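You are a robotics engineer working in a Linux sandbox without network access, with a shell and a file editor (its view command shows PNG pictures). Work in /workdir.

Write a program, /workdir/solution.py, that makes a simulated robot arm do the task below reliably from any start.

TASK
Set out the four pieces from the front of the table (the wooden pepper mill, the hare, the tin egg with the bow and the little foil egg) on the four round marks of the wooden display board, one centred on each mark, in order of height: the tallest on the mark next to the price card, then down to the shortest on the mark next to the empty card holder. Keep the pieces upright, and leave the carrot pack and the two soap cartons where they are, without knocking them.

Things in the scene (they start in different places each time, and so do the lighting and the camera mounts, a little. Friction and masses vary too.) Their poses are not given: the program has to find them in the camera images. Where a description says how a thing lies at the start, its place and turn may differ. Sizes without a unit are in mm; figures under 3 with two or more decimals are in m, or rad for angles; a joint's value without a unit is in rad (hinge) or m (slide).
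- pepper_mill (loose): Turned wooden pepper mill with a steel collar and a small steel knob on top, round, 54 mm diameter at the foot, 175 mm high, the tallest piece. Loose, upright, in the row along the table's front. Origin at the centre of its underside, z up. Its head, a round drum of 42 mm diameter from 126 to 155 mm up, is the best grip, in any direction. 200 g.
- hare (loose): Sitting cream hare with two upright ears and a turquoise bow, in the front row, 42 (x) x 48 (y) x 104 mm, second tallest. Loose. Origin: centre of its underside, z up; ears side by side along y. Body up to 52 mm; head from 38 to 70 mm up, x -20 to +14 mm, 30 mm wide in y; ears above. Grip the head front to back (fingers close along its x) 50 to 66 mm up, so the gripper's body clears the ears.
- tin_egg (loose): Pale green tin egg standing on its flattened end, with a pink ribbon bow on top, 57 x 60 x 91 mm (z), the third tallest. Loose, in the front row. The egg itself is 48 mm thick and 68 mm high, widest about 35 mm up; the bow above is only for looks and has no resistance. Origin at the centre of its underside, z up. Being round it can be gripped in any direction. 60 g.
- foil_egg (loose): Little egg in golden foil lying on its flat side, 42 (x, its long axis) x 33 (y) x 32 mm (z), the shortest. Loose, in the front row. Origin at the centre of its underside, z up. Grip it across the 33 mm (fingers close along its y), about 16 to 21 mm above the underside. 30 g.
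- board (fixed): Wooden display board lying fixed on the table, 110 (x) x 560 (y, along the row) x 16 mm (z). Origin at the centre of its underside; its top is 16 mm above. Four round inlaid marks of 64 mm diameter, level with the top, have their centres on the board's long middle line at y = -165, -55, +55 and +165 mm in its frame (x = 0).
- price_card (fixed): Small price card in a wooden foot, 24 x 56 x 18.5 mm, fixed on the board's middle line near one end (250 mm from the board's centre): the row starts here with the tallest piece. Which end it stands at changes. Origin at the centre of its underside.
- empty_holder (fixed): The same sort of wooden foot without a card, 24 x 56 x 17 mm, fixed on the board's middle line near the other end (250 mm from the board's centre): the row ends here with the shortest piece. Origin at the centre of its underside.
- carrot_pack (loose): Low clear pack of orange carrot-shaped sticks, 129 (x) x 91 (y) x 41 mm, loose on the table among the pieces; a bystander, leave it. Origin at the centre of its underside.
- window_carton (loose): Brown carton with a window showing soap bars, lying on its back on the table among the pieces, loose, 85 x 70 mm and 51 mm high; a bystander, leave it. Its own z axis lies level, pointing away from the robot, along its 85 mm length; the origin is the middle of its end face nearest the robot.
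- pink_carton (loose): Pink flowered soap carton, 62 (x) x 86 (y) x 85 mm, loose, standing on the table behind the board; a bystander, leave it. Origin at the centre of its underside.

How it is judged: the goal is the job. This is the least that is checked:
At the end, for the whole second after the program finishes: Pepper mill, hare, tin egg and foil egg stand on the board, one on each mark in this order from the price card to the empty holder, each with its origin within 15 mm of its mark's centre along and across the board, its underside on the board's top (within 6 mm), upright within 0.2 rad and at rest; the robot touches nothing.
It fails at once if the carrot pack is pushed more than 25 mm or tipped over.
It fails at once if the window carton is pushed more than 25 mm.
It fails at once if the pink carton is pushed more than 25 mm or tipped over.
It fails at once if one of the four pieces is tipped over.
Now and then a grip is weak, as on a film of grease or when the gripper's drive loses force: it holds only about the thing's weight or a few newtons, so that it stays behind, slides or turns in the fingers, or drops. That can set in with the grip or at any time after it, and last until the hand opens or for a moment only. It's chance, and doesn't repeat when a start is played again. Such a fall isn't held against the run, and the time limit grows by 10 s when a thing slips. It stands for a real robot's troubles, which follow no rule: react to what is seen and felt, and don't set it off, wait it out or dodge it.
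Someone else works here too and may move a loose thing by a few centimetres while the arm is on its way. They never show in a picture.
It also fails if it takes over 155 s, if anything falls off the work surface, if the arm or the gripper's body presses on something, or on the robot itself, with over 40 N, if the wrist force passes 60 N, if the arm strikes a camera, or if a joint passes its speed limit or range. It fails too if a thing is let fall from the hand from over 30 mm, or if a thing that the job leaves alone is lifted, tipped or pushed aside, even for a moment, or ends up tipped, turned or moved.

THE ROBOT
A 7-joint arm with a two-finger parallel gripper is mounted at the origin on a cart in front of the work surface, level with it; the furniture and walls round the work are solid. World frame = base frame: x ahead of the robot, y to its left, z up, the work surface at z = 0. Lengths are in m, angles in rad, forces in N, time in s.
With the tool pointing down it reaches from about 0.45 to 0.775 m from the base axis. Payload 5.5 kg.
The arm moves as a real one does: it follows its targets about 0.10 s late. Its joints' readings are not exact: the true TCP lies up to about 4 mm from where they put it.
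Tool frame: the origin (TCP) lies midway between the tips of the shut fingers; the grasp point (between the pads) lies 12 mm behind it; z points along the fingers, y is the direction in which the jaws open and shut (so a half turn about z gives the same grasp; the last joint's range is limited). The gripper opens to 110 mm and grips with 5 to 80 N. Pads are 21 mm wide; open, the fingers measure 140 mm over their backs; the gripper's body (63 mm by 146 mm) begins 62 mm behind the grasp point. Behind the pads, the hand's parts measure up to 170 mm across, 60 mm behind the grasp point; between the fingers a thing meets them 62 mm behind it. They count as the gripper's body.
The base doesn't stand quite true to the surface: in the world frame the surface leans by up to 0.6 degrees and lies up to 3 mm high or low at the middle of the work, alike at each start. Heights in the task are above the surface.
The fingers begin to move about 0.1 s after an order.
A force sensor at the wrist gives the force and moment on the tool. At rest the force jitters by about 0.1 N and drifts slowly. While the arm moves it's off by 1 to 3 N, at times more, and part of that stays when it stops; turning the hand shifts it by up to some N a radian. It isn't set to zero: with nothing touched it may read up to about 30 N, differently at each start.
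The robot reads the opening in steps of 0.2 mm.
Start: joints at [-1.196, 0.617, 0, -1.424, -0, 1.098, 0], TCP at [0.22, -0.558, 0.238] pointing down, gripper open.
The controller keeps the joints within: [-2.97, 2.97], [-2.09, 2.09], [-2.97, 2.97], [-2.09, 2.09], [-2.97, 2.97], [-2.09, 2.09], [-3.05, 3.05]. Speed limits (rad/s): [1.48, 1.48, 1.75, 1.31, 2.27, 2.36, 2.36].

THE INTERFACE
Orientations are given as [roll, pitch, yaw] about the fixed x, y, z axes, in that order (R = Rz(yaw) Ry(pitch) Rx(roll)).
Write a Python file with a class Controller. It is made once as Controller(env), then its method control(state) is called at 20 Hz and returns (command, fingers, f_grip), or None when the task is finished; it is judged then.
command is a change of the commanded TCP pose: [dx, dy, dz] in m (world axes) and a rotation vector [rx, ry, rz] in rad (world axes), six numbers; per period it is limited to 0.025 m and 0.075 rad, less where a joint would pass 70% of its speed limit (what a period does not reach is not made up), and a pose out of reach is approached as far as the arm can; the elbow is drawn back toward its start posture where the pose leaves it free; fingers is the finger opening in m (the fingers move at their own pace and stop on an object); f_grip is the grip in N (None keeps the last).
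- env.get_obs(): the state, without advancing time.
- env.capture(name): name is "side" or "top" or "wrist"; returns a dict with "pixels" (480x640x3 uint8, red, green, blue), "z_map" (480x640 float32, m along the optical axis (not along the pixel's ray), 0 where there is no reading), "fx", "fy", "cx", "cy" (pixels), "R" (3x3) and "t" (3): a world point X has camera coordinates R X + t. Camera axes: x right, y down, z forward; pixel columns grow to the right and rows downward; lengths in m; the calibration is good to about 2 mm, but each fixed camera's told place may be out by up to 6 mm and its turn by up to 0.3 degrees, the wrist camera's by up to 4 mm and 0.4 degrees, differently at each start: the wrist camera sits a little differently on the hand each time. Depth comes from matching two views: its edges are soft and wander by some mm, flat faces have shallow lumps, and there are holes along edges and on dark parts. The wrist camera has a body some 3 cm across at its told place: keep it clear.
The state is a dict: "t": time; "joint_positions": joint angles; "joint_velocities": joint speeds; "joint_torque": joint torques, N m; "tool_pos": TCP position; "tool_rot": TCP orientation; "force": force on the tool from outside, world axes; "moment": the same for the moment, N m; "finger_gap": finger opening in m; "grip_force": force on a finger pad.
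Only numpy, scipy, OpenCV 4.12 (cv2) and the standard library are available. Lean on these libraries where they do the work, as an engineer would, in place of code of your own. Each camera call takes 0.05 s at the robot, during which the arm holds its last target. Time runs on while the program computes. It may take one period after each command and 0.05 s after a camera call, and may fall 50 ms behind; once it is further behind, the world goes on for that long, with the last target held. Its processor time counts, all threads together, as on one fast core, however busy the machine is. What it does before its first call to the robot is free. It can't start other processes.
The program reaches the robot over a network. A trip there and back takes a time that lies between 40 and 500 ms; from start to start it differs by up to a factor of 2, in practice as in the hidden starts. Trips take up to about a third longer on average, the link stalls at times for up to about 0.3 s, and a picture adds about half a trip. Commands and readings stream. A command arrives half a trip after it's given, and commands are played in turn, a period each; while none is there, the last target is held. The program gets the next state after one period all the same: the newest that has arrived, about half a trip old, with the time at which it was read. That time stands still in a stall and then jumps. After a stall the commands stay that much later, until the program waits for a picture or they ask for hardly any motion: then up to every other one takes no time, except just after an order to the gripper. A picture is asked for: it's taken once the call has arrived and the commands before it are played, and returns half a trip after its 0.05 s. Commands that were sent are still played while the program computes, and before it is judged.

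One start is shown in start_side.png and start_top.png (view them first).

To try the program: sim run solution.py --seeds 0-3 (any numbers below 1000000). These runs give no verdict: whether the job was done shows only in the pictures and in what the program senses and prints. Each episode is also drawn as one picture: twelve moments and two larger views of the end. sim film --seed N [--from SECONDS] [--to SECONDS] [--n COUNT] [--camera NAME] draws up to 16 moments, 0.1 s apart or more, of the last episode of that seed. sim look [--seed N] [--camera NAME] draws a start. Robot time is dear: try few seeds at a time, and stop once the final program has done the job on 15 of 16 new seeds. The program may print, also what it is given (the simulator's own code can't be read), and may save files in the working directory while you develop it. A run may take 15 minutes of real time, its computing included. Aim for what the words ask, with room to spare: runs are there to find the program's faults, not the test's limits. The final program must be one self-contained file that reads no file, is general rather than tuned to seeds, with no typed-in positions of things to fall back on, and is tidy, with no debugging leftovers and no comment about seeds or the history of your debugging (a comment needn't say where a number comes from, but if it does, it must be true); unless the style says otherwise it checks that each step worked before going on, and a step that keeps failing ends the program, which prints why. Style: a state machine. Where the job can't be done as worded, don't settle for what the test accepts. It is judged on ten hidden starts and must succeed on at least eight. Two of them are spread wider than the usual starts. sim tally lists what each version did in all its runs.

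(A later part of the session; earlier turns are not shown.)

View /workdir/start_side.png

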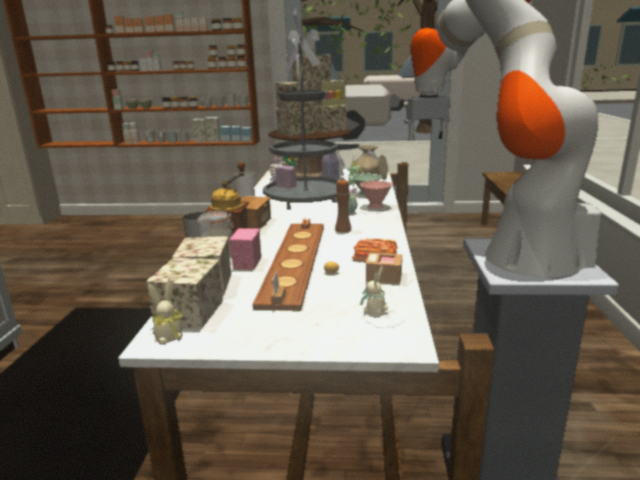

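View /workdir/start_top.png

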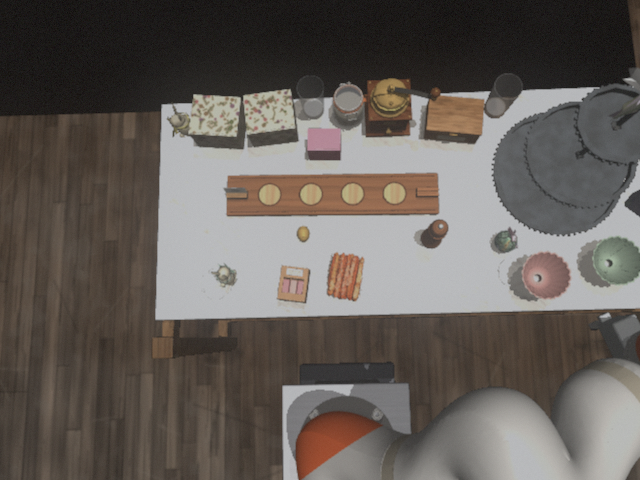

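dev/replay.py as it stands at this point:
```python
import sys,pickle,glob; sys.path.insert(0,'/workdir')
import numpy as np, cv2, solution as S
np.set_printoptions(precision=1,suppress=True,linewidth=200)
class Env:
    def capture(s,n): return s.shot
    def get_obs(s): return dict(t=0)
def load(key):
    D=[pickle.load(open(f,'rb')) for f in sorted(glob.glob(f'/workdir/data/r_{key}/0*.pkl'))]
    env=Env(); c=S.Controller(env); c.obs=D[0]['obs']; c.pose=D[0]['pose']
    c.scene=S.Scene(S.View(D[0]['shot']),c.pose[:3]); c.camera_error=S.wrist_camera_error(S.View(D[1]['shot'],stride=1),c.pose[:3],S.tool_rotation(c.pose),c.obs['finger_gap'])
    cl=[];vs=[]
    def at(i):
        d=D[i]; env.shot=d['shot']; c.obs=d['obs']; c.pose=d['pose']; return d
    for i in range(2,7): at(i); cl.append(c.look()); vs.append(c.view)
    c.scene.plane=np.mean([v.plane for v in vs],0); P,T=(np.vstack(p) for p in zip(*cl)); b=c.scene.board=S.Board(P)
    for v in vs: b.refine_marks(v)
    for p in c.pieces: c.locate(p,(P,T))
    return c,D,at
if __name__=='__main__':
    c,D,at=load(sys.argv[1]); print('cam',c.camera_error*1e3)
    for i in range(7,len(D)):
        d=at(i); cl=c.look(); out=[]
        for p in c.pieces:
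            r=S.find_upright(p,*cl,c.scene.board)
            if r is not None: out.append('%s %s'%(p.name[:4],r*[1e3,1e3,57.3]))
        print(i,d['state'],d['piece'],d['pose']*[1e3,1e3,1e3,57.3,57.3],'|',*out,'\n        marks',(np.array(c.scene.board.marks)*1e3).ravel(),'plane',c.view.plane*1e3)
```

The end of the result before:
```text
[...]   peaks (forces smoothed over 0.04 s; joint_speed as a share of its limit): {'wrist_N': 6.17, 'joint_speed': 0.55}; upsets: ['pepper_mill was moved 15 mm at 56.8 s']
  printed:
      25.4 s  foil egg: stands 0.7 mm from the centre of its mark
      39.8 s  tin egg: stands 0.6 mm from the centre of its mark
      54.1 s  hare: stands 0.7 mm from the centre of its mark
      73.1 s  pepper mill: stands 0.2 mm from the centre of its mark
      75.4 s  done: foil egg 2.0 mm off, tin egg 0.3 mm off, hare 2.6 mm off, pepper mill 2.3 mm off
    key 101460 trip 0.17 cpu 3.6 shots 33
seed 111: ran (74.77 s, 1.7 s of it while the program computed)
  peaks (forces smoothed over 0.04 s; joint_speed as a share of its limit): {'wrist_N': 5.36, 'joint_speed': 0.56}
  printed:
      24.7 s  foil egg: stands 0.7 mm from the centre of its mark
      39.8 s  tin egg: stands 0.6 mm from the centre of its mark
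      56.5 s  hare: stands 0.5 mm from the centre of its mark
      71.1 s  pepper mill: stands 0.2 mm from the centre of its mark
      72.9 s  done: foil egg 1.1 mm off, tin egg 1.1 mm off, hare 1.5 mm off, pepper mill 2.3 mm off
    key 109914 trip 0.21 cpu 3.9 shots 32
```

```bash
cd /workdir/dev; cat > after.py <<'E'

_Dbg2 = Controller
class Controller(_Dbg2):
    """After the job, go back to the start pose and take a top picture for comparison."""
    def inspect(s):
        r = yield from super().inspect()
        if r is State.DONE:
            yield from s.travel(viewpoint(.55,0)); yield from s.move([viewpoint(.58,-.6),s._shots[0]['pose']]); s.env.capture('top')
        return r
E
cat > inject2.py <<'E'

_Dbg = Controller
class Controller(_Dbg):
    def __init__(s, env):
        super().__init__(env); s._done=set(); s._n=0; s._left=0
    def control(s, st):
        r=super().control(st)
        if r is None: return r
        s._n = s._n+1 if s.state is WHERE else 0
        if s._n==AT and s.piece.name not in s._done:
            s._done.add(s.piece.name); s._left=LEN; s._gap=st['finger_gap']+EXTRA
            s.say('INJECT %s foot at %.0f mm'%(s.piece.name,s.hold.spot(s.pose)[2]*1e3))
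        if s._left: s._left-=1; return r[0],s._gap,r[2]
        return r
E
(cat ../solution.py wrap.py after.py; echo "WHERE,AT,LEN,EXTRA=State.LIFT,1,8,.002"; cat inject2.py) > inj.py; cd ..; sim run dev/inj.py --seeds 107
cd dev; (cat ../solution.py wrap.py after.py; echo "ELBOW_RANGE=1.98") > inj.py; cd ..; sim run dev/inj.py --seeds 101
cd dev; cat ../solution.py wrap.py after.py > inj.py; cd ..; sim run dev/inj.py --seeds 18;  sim run dev/inj.py --seeds 108-110
```

```text
seed 107: ran (132.2 s, 3.41 s of it while the program computed)
  peaks (forces smoothed over 0.04 s; joint_speed as a share of its limit): {'wrist_N': 7.16, 'joint_speed': 0.54}
  printed:
      17.6 s  INJECT foil egg foot at 2 mm
      18.5 s    hold moved 10.0 gap 33.1 pitch -0.04 origin [ 0.1 -0.  17. ]
      18.5 s  foil egg: it slid when lifted
      38.4 s  foil egg: stands 0.6 mm from the centre of its mark
      44.8 s  INJECT tin egg foot at 4 mm
      45.8 s    hold moved 9.6 gap 49.0 pitch -0.01 origin [ 0.4 -0.  32.4]
      45.8 s  tin egg: it slid when lifted
      65.7 s  tin egg: stands 1.2 mm from the centre of its mark
      72.9 s  INJECT hare foot at -1 mm
      73.8 s    hold moved 9.9 gap 34.9 pitch -0.00 origin [ 0.2 -3.  54.9]
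      73.8 s  hare: it slid when lifted
      95.1 s  hare: stands 0.7 mm from the centre of its mark
     101.0 s  INJECT pepper mill foot at -2 mm
     101.9 s    hold moved 10.0 gap 43.5 pitch -0.00 origin [  0.2  -0.  137. ]
     101.9 s  pepper mill: it slid when lifted
     122.6 s  pepper mill: stands 0.3 mm from the centre of its mark
     124.8 s  done: foil egg 0.3 mm off, tin egg 1.6 mm off, hare 1.0 mm off, pepper mill 0.6 mm off
    key 12606 trip 0.22 cpu 9.2 shots 54
seed 107 drawn, picture: /workdir/pics/film_47_107.png
1 run
seed 101: ran (84.53 s, 1.26 s of it while the program computed)
  peaks (forces smoothed over 0.04 s; joint_speed as a share of its limit): {'wrist_N': 8.2, 'joint_speed': 0.56}
  printed:
      27.1 s  foil egg: stands 0.7 mm from the centre of its mark
      43.1 s  tin egg: stands 0.8 mm from the centre of its mark
      58.6 s  hare: stands 0.8 mm from the centre of its mark
      75.4 s  pepper mill: stands 0.2 mm from the centre of its mark
      77.8 s  done: foil egg 1.7 mm off, tin egg 2.0 mm off, hare 2.8 mm off, pepper mill 2.4 mm off
    key 189761 trip 0.18 cpu 4.5 shots 34
seed 101 drawn, picture: /workdir/pics/film_48_101.png
1 run
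seed 18: ran (78.3 s, 1.67 s of it while the program computed)
  peaks (forces smoothed over 0.04 s; joint_speed as a share of its limit): {'wrist_N': 7.3, 'joint_speed': 0.53}; upsets: ['pepper_mill was moved 35 mm at 41.7 s']
  printed:
      24.6 s  foil egg: stands 0.7 mm from the centre of its mark
      40.5 s  tin egg: stands 1.1 mm from the centre of its mark
      55.9 s  hare: stands 0.8 mm from the centre of its mark
      69.1 s  pepper mill: stands 0.1 mm from the centre of its mark
      71.8 s  done: foil egg 0.2 mm off, tin egg 0.9 mm off, hare 1.8 mm off, pepper mill 0.9 mm off
    key 99042 trip 0.16 cpu 4.5 shots 36
seed 18 drawn, picture: /workdir/pics/film_49_18.png
1 run
seed 108: ran (85.52 s, 1.53 s of it while the program computed)
  peaks (forces smoothed over 0.04 s; joint_speed as a share of its limit): {'wrist_N': 8.34, 'joint_speed': 0.54}; upsets: ['pepper_mill was moved 27 mm at 21.0 s']
  printed:
      28.1 s  foil egg: stands 0.5 mm from the centre of its mark
      45.8 s  tin egg: stands 0.4 mm from the centre of its mark
      60.7 s  hare: stands 1.2 mm from the centre of its mark
      76.9 s  pepper mill: stands 0.1 mm from the centre of its mark
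      78.7 s  done: foil egg 1.6 mm off, tin egg 0.7 mm off, hare 2.4 mm off, pepper mill 2.4 mm off
    key 177955 trip 0.17 cpu 4.7 shots 36
seed 109: ran (77.65 s, 1.56 s of it while the program computed)
  peaks (forces smoothed over 0.04 s; joint_speed as a share of its limit): {'wrist_N': 8.98, 'joint_speed': 0.54}
  printed:
      23.2 s  foil egg: stands 0.5 mm from the centre of its mark
      40.8 s  tin egg: stands 1.2 mm from the centre of its mark
      54.9 s  hare: stands 1.1 mm from the centre of its mark
      69.3 s  pepper mill: stands 0.6 mm from the centre of its mark
      71.2 s  done: foil egg 0.9 mm off, tin egg 2.0 mm off, hare 1.7 mm off, pepper mill 3.2 mm off
    key 98303 trip 0.13 cpu 4.6 shots 34
seed 110: ran (71.87 s, 1.57 s of it while the program computed)
  peaks (forces smoothed over 0.04 s; joint_speed as a share of its limit): {'wrist_N': 5.23, 'joint_speed': 0.55}
  printed:
      23.2 s  foil egg: stands 0.3 mm from the centre of its mark
      36.6 s  tin egg: stands 0.4 mm from the centre of its mark
      50.0 s  hare: stands 1.0 mm from the centre of its mark
      63.5 s  pepper mill: stands 0.4 mm from the centre of its mark
      65.4 s  done: foil egg 1.6 mm off, tin egg 1.5 mm off, hare 1.7 mm off, pepper mill 1.1 mm off
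    key 131799 trip 0.15 cpu 4.3 shots 34
seed 108 drawn, picture: /workdir/pics/film_52_108.png
seed 109 drawn, picture: /workdir/pics/film_52_109.png
seed 110 drawn, picture: /workdir/pics/film_52_110.png
3 run
```

```bash
cd /workdir/dev; cat > diff.py <<'E'
import sys,pickle,glob,numpy as np,cv2
ims=[]
for key in sys.argv[1:]:
    F=sorted(glob.glob(f'/workdir/data/r_{key}/0*.pkl')); a,b=(pickle.load(open(f,'rb')) for f in (F[0],F[-1])); assert b['cam']=='top'
    A,B=(x['shot']['pixels'][70:350,130:610,::-1].astype(np.float32) for x in (a,b))
    d=np.abs(cv2.GaussianBlur(A-B,(0,0),.8)).max(2); ims.append(np.hstack([B.astype(np.uint8),cv2.cvtColor(np.clip(d*8,0,255).astype(np.uint8),cv2.COLOR_GRAY2BGR)]))
cv2.imwrite('/workdir/m2.png',np.vstack([np.hstack(ims[i:i+2]) for i in range(0,len(ims),2)]))
E
python3 diff.py 12606 189761 99042 177955 98303 131799
cat > z3.py <<'E'
from replay import *
from scipy.optimize import least_squares
rows=[]
for key in sys.argv[1:]:
    c,D,at=load(key); p=c.pieces[0]; ims=[]
    I=[i for i,d in enumerate(D) if d['piece']=='foil egg' and d['state'] in('APPROACH','GRIP','RELEASE')]
    g=[i for i in I if D[i]['state']=='GRIP']; print(key,[ (round(np.degrees(D[i]['pose'][4]))) for i in range(len(D)) if D[i]['state']=='LIFT'])
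    for i in (g[0]-1,g[0],g[-1],I[-1]):
        at(i); p.position=c.pose[:3]; c.locate(p,c.look(),.05); v=c.view
        yaw=c.pose[3]+S.wrap(2*(p.yaw-c.pose[3]))/2; R=S.Rotation.from_euler('z',yaw).as_matrix()
        a,x=np.meshgrid(np.radians(np.arange(-80,80,.4)),np.arange(-.0205,.019,.00015)); r=.0162*np.sqrt(1-(x/.021)**2)
        W=np.c_[x.ravel(),(r*np.sin(a)).ravel(),(r*np.cos(a)).ravel()+.016]@R.T+p.position
        uv,_=v.project(W); im=cv2.remap(v.pixels[...,0].astype(np.float32),uv.reshape(*a.shape,2).astype(np.float32),None,cv2.INTER_CUBIC)
        im=np.clip((im/cv2.GaussianBlur(im,(0,0),12)-1)*1500+128,0,255).astype(np.uint8); im[:8,::25]=255; im[:,200]=255; ims.append(im)
    rows.append(np.hstack(ims))
cv2.imwrite('/workdir/m.png',np.vstack(rows))
E
python3 z3.py 189761 99042 177955 98303 41032
```

View /workdir/m2.png

View /workdir/m.png

```text
189761 [0, 0, -9, 0]
99042 [0, 0, 0, 0]
177955 [0, 0, 0, 0]
98303 [0, 0, 0, 0]
41032 [0, 0, 0, 0]
```

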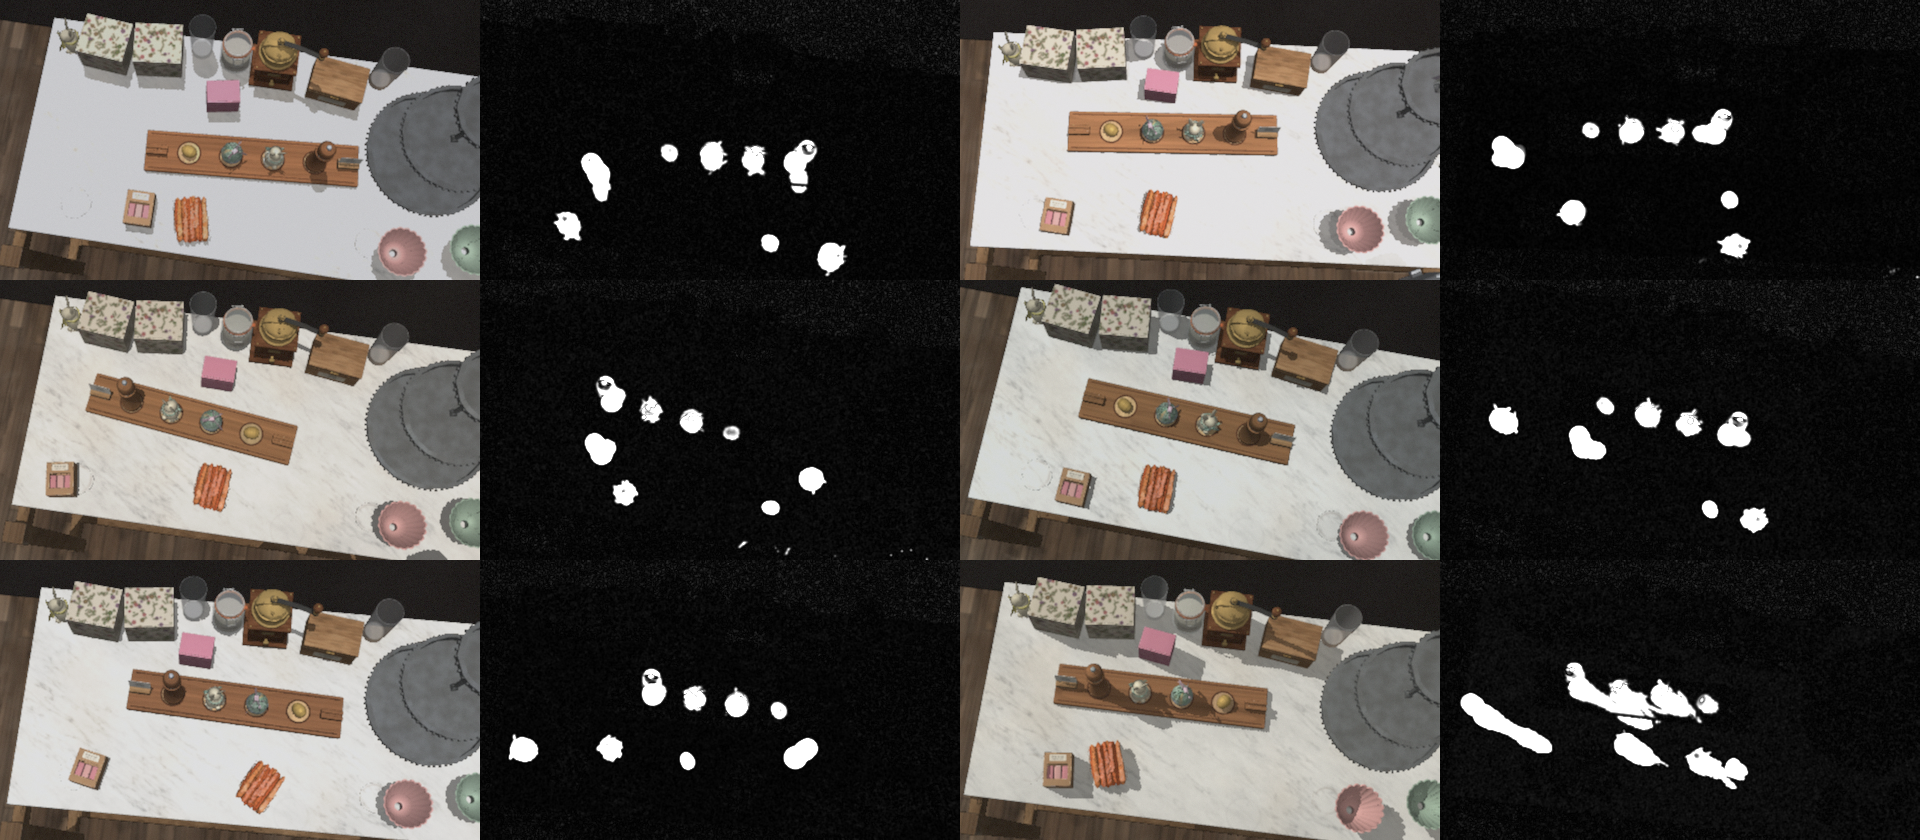

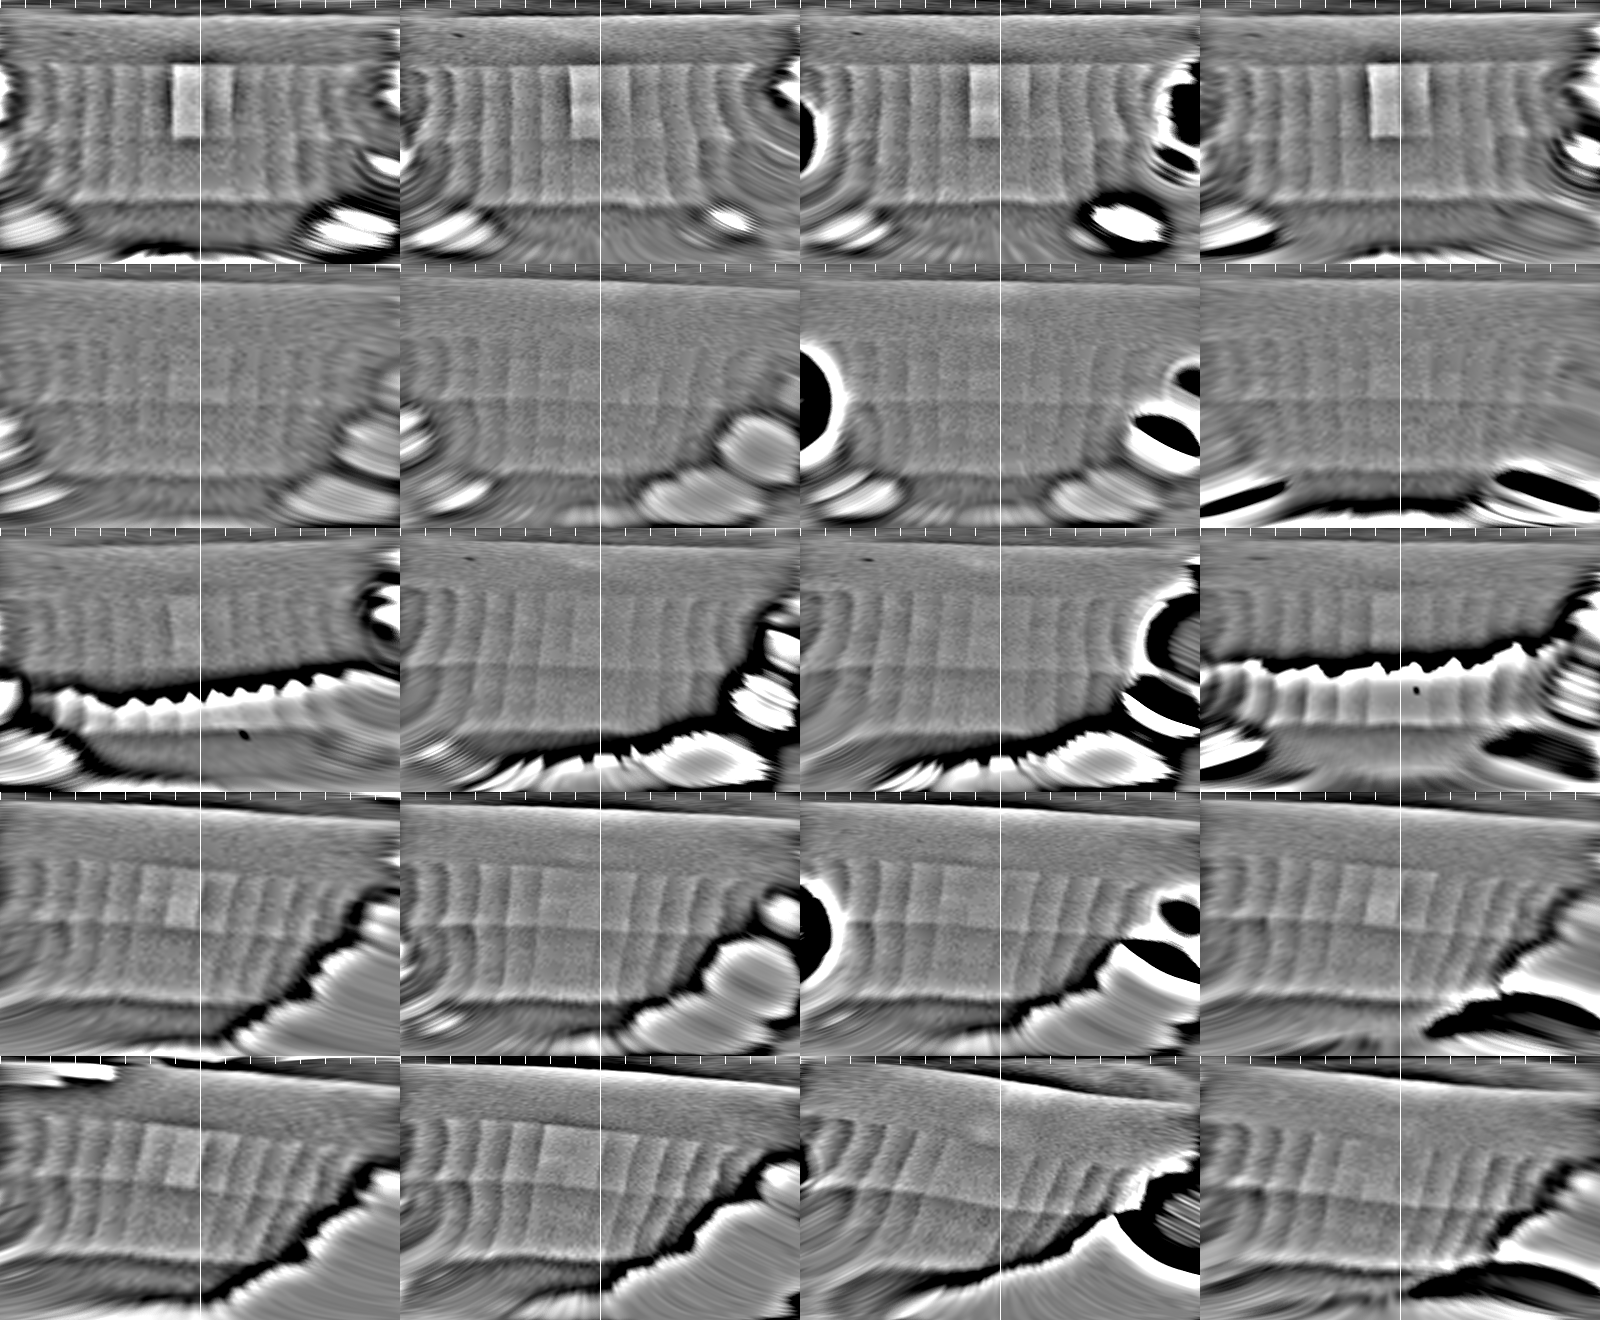

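```bash
cd /workdir/dev; cat > t10.py <<'E'
from replay import *
import os
from scipy import optimize
data=[]; fu=S.fit_upright; last=[]
def f2(p,pts):
    last.append(pts); return fu(p,pts)
S.fit_upright=f2
for key in sorted(k[2:] for k in os.listdir('../data') if k.startswith('r_')):
    c,D,at=load(key); p=c.pieces[0]
    g=[i for i,d in enumerate(D) if d['piece']=='foil egg' and d['state']=='GRIP'][0]; row=[]
    for i in (g-1,g):
        at(i); last.clear(); c.locate(p,c.look(),.05); v=c.view
        if i==g-1:  # reference: the colour silhouette, projected along the view onto the egg's middle plane
            y,x=np.mgrid[-150:150,-150:150]*.0002; uv,_=v.project(p.position+np.c_[x.ravel(),y.ravel(),0*x.ravel()+.016])
            im=cv2.remap(v.pixels.astype(np.float32),uv.reshape(300,300,2).astype(np.float32),None,cv2.INTER_LINEAR)/c.white; im/=im.sum(2,keepdims=True)
            m=(im[...,2]<.27)&(im[...,1]>.345); n,l=cv2.connectedComponents(m.astype(np.uint8)); m=l==l[150,150]
            q=np.c_[x[m],y[m]]; d=(p.position-v.eye); d/=np.linalg.norm(d); h=d[:2]/np.linalg.norm(d[:2]); q=q-np.outer(q@h,h)*(1-abs(d[2])); ref=S.long_axis(q)
        row.append((last[-1],p.yaw))
    data.append((ref,row))
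pickle.dump(data,open('../data/foil.pkl','wb'))
E
python3 t10.py; cat > t11.py <<'E'
from replay import *
from scipy import optimize
data=pickle.load(open('../data/foil.pkl','rb')); err=lambda a,b:np.degrees(S.wrap(2*(a-b))/2)
E=np.array([[err(y,ref) for _,y in row] for ref,row in data]); print('now',E.T.round(0),np.sqrt((E**2).mean(0)))
def test(name,solid,ftol,zmin):
    sh=S.Shape(solid,.034); out=[]
    for ref,row in data:
        o=[]
        for P,y in row:
            c=P[:,:2].mean(0); y0=S.long_axis(P[P[:,2]>.024]); Q=S.sample(P[P[:,2]>zmin],400)
            f=lambda p: sh.distances(S.Rotation.from_euler('z',-p[2]).apply(Q-[p[0],p[1],0]))
            r=min((optimize.least_squares(f,[*c,a],loss='cauchy',f_scale=.0015,x_scale=[.01,.01,.5],gtol=None,ftol=ftol,max_nfev=30) for a in (y0,y0+np.pi)),key=lambda r:r.cost); o.append(err(r.x[2],ref))
        out.append(o)
    out=np.array(out); print(name,np.sqrt((out**2).mean(0)),abs(out).max(0))
test('same tight',S.foil_egg_solid,1e-6,0)
for a,b,cc in ((20,15.5,16),(21,15.5,16),(20,16,16),(19.5,15,16)):
    for z in (0,.02): test((a,b,cc,z),lambda x,y,z:S.ellipsoid(x,y,z,(0,0,16),(a,b,cc)),1e-4,z)
E
python3 t11.py
```

```text
now [[  2.   5.   6.   6.  10.   5.  -6.   1.  16.  -4.   1.   1.   3.   1.  -5.   2.  -3.   0.   3.  -0.  10. -16.   6.  11.   3.   4.  -4.   1.   4.  11.   5.  12.   2.  10.   3.]
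 [  2.   6.   5.   4.   2.   5.  -5.   2.  14.   3.  -0.   3.   1.   2.   2.  -0.   5.   3.   2.   1.   9.  -8.   6.   6.   1.   3.   0.   1.   7.   7.   1.  11.   1.   6.   5.]] [6.6 5.1]
same tight [6.7 5.2] [16.2 14.1]
(20, 15.5, 16, 0) [3.1 2.7] [10.   9.4]
(20, 15.5, 16, 0.02) [2.9 2.7] [8.4 8.5]
(21, 15.5, 16, 0) [3.7 2.5] [11.  10.1]
(21, 15.5, 16, 0.02) [3.5 2.3] [10.2  9. ]
(20, 16, 16, 0) [3.6 2.5] [10.8 10.1]
(20, 16, 16, 0.02) [3.4 2.4] [8.5 9.7]
(19.5, 15, 16, 0) [3.3 4.1] [8.7 9.1]
(19.5, 15, 16, 0.02) [3.1 4.5] [ 8.8 10.1]
```

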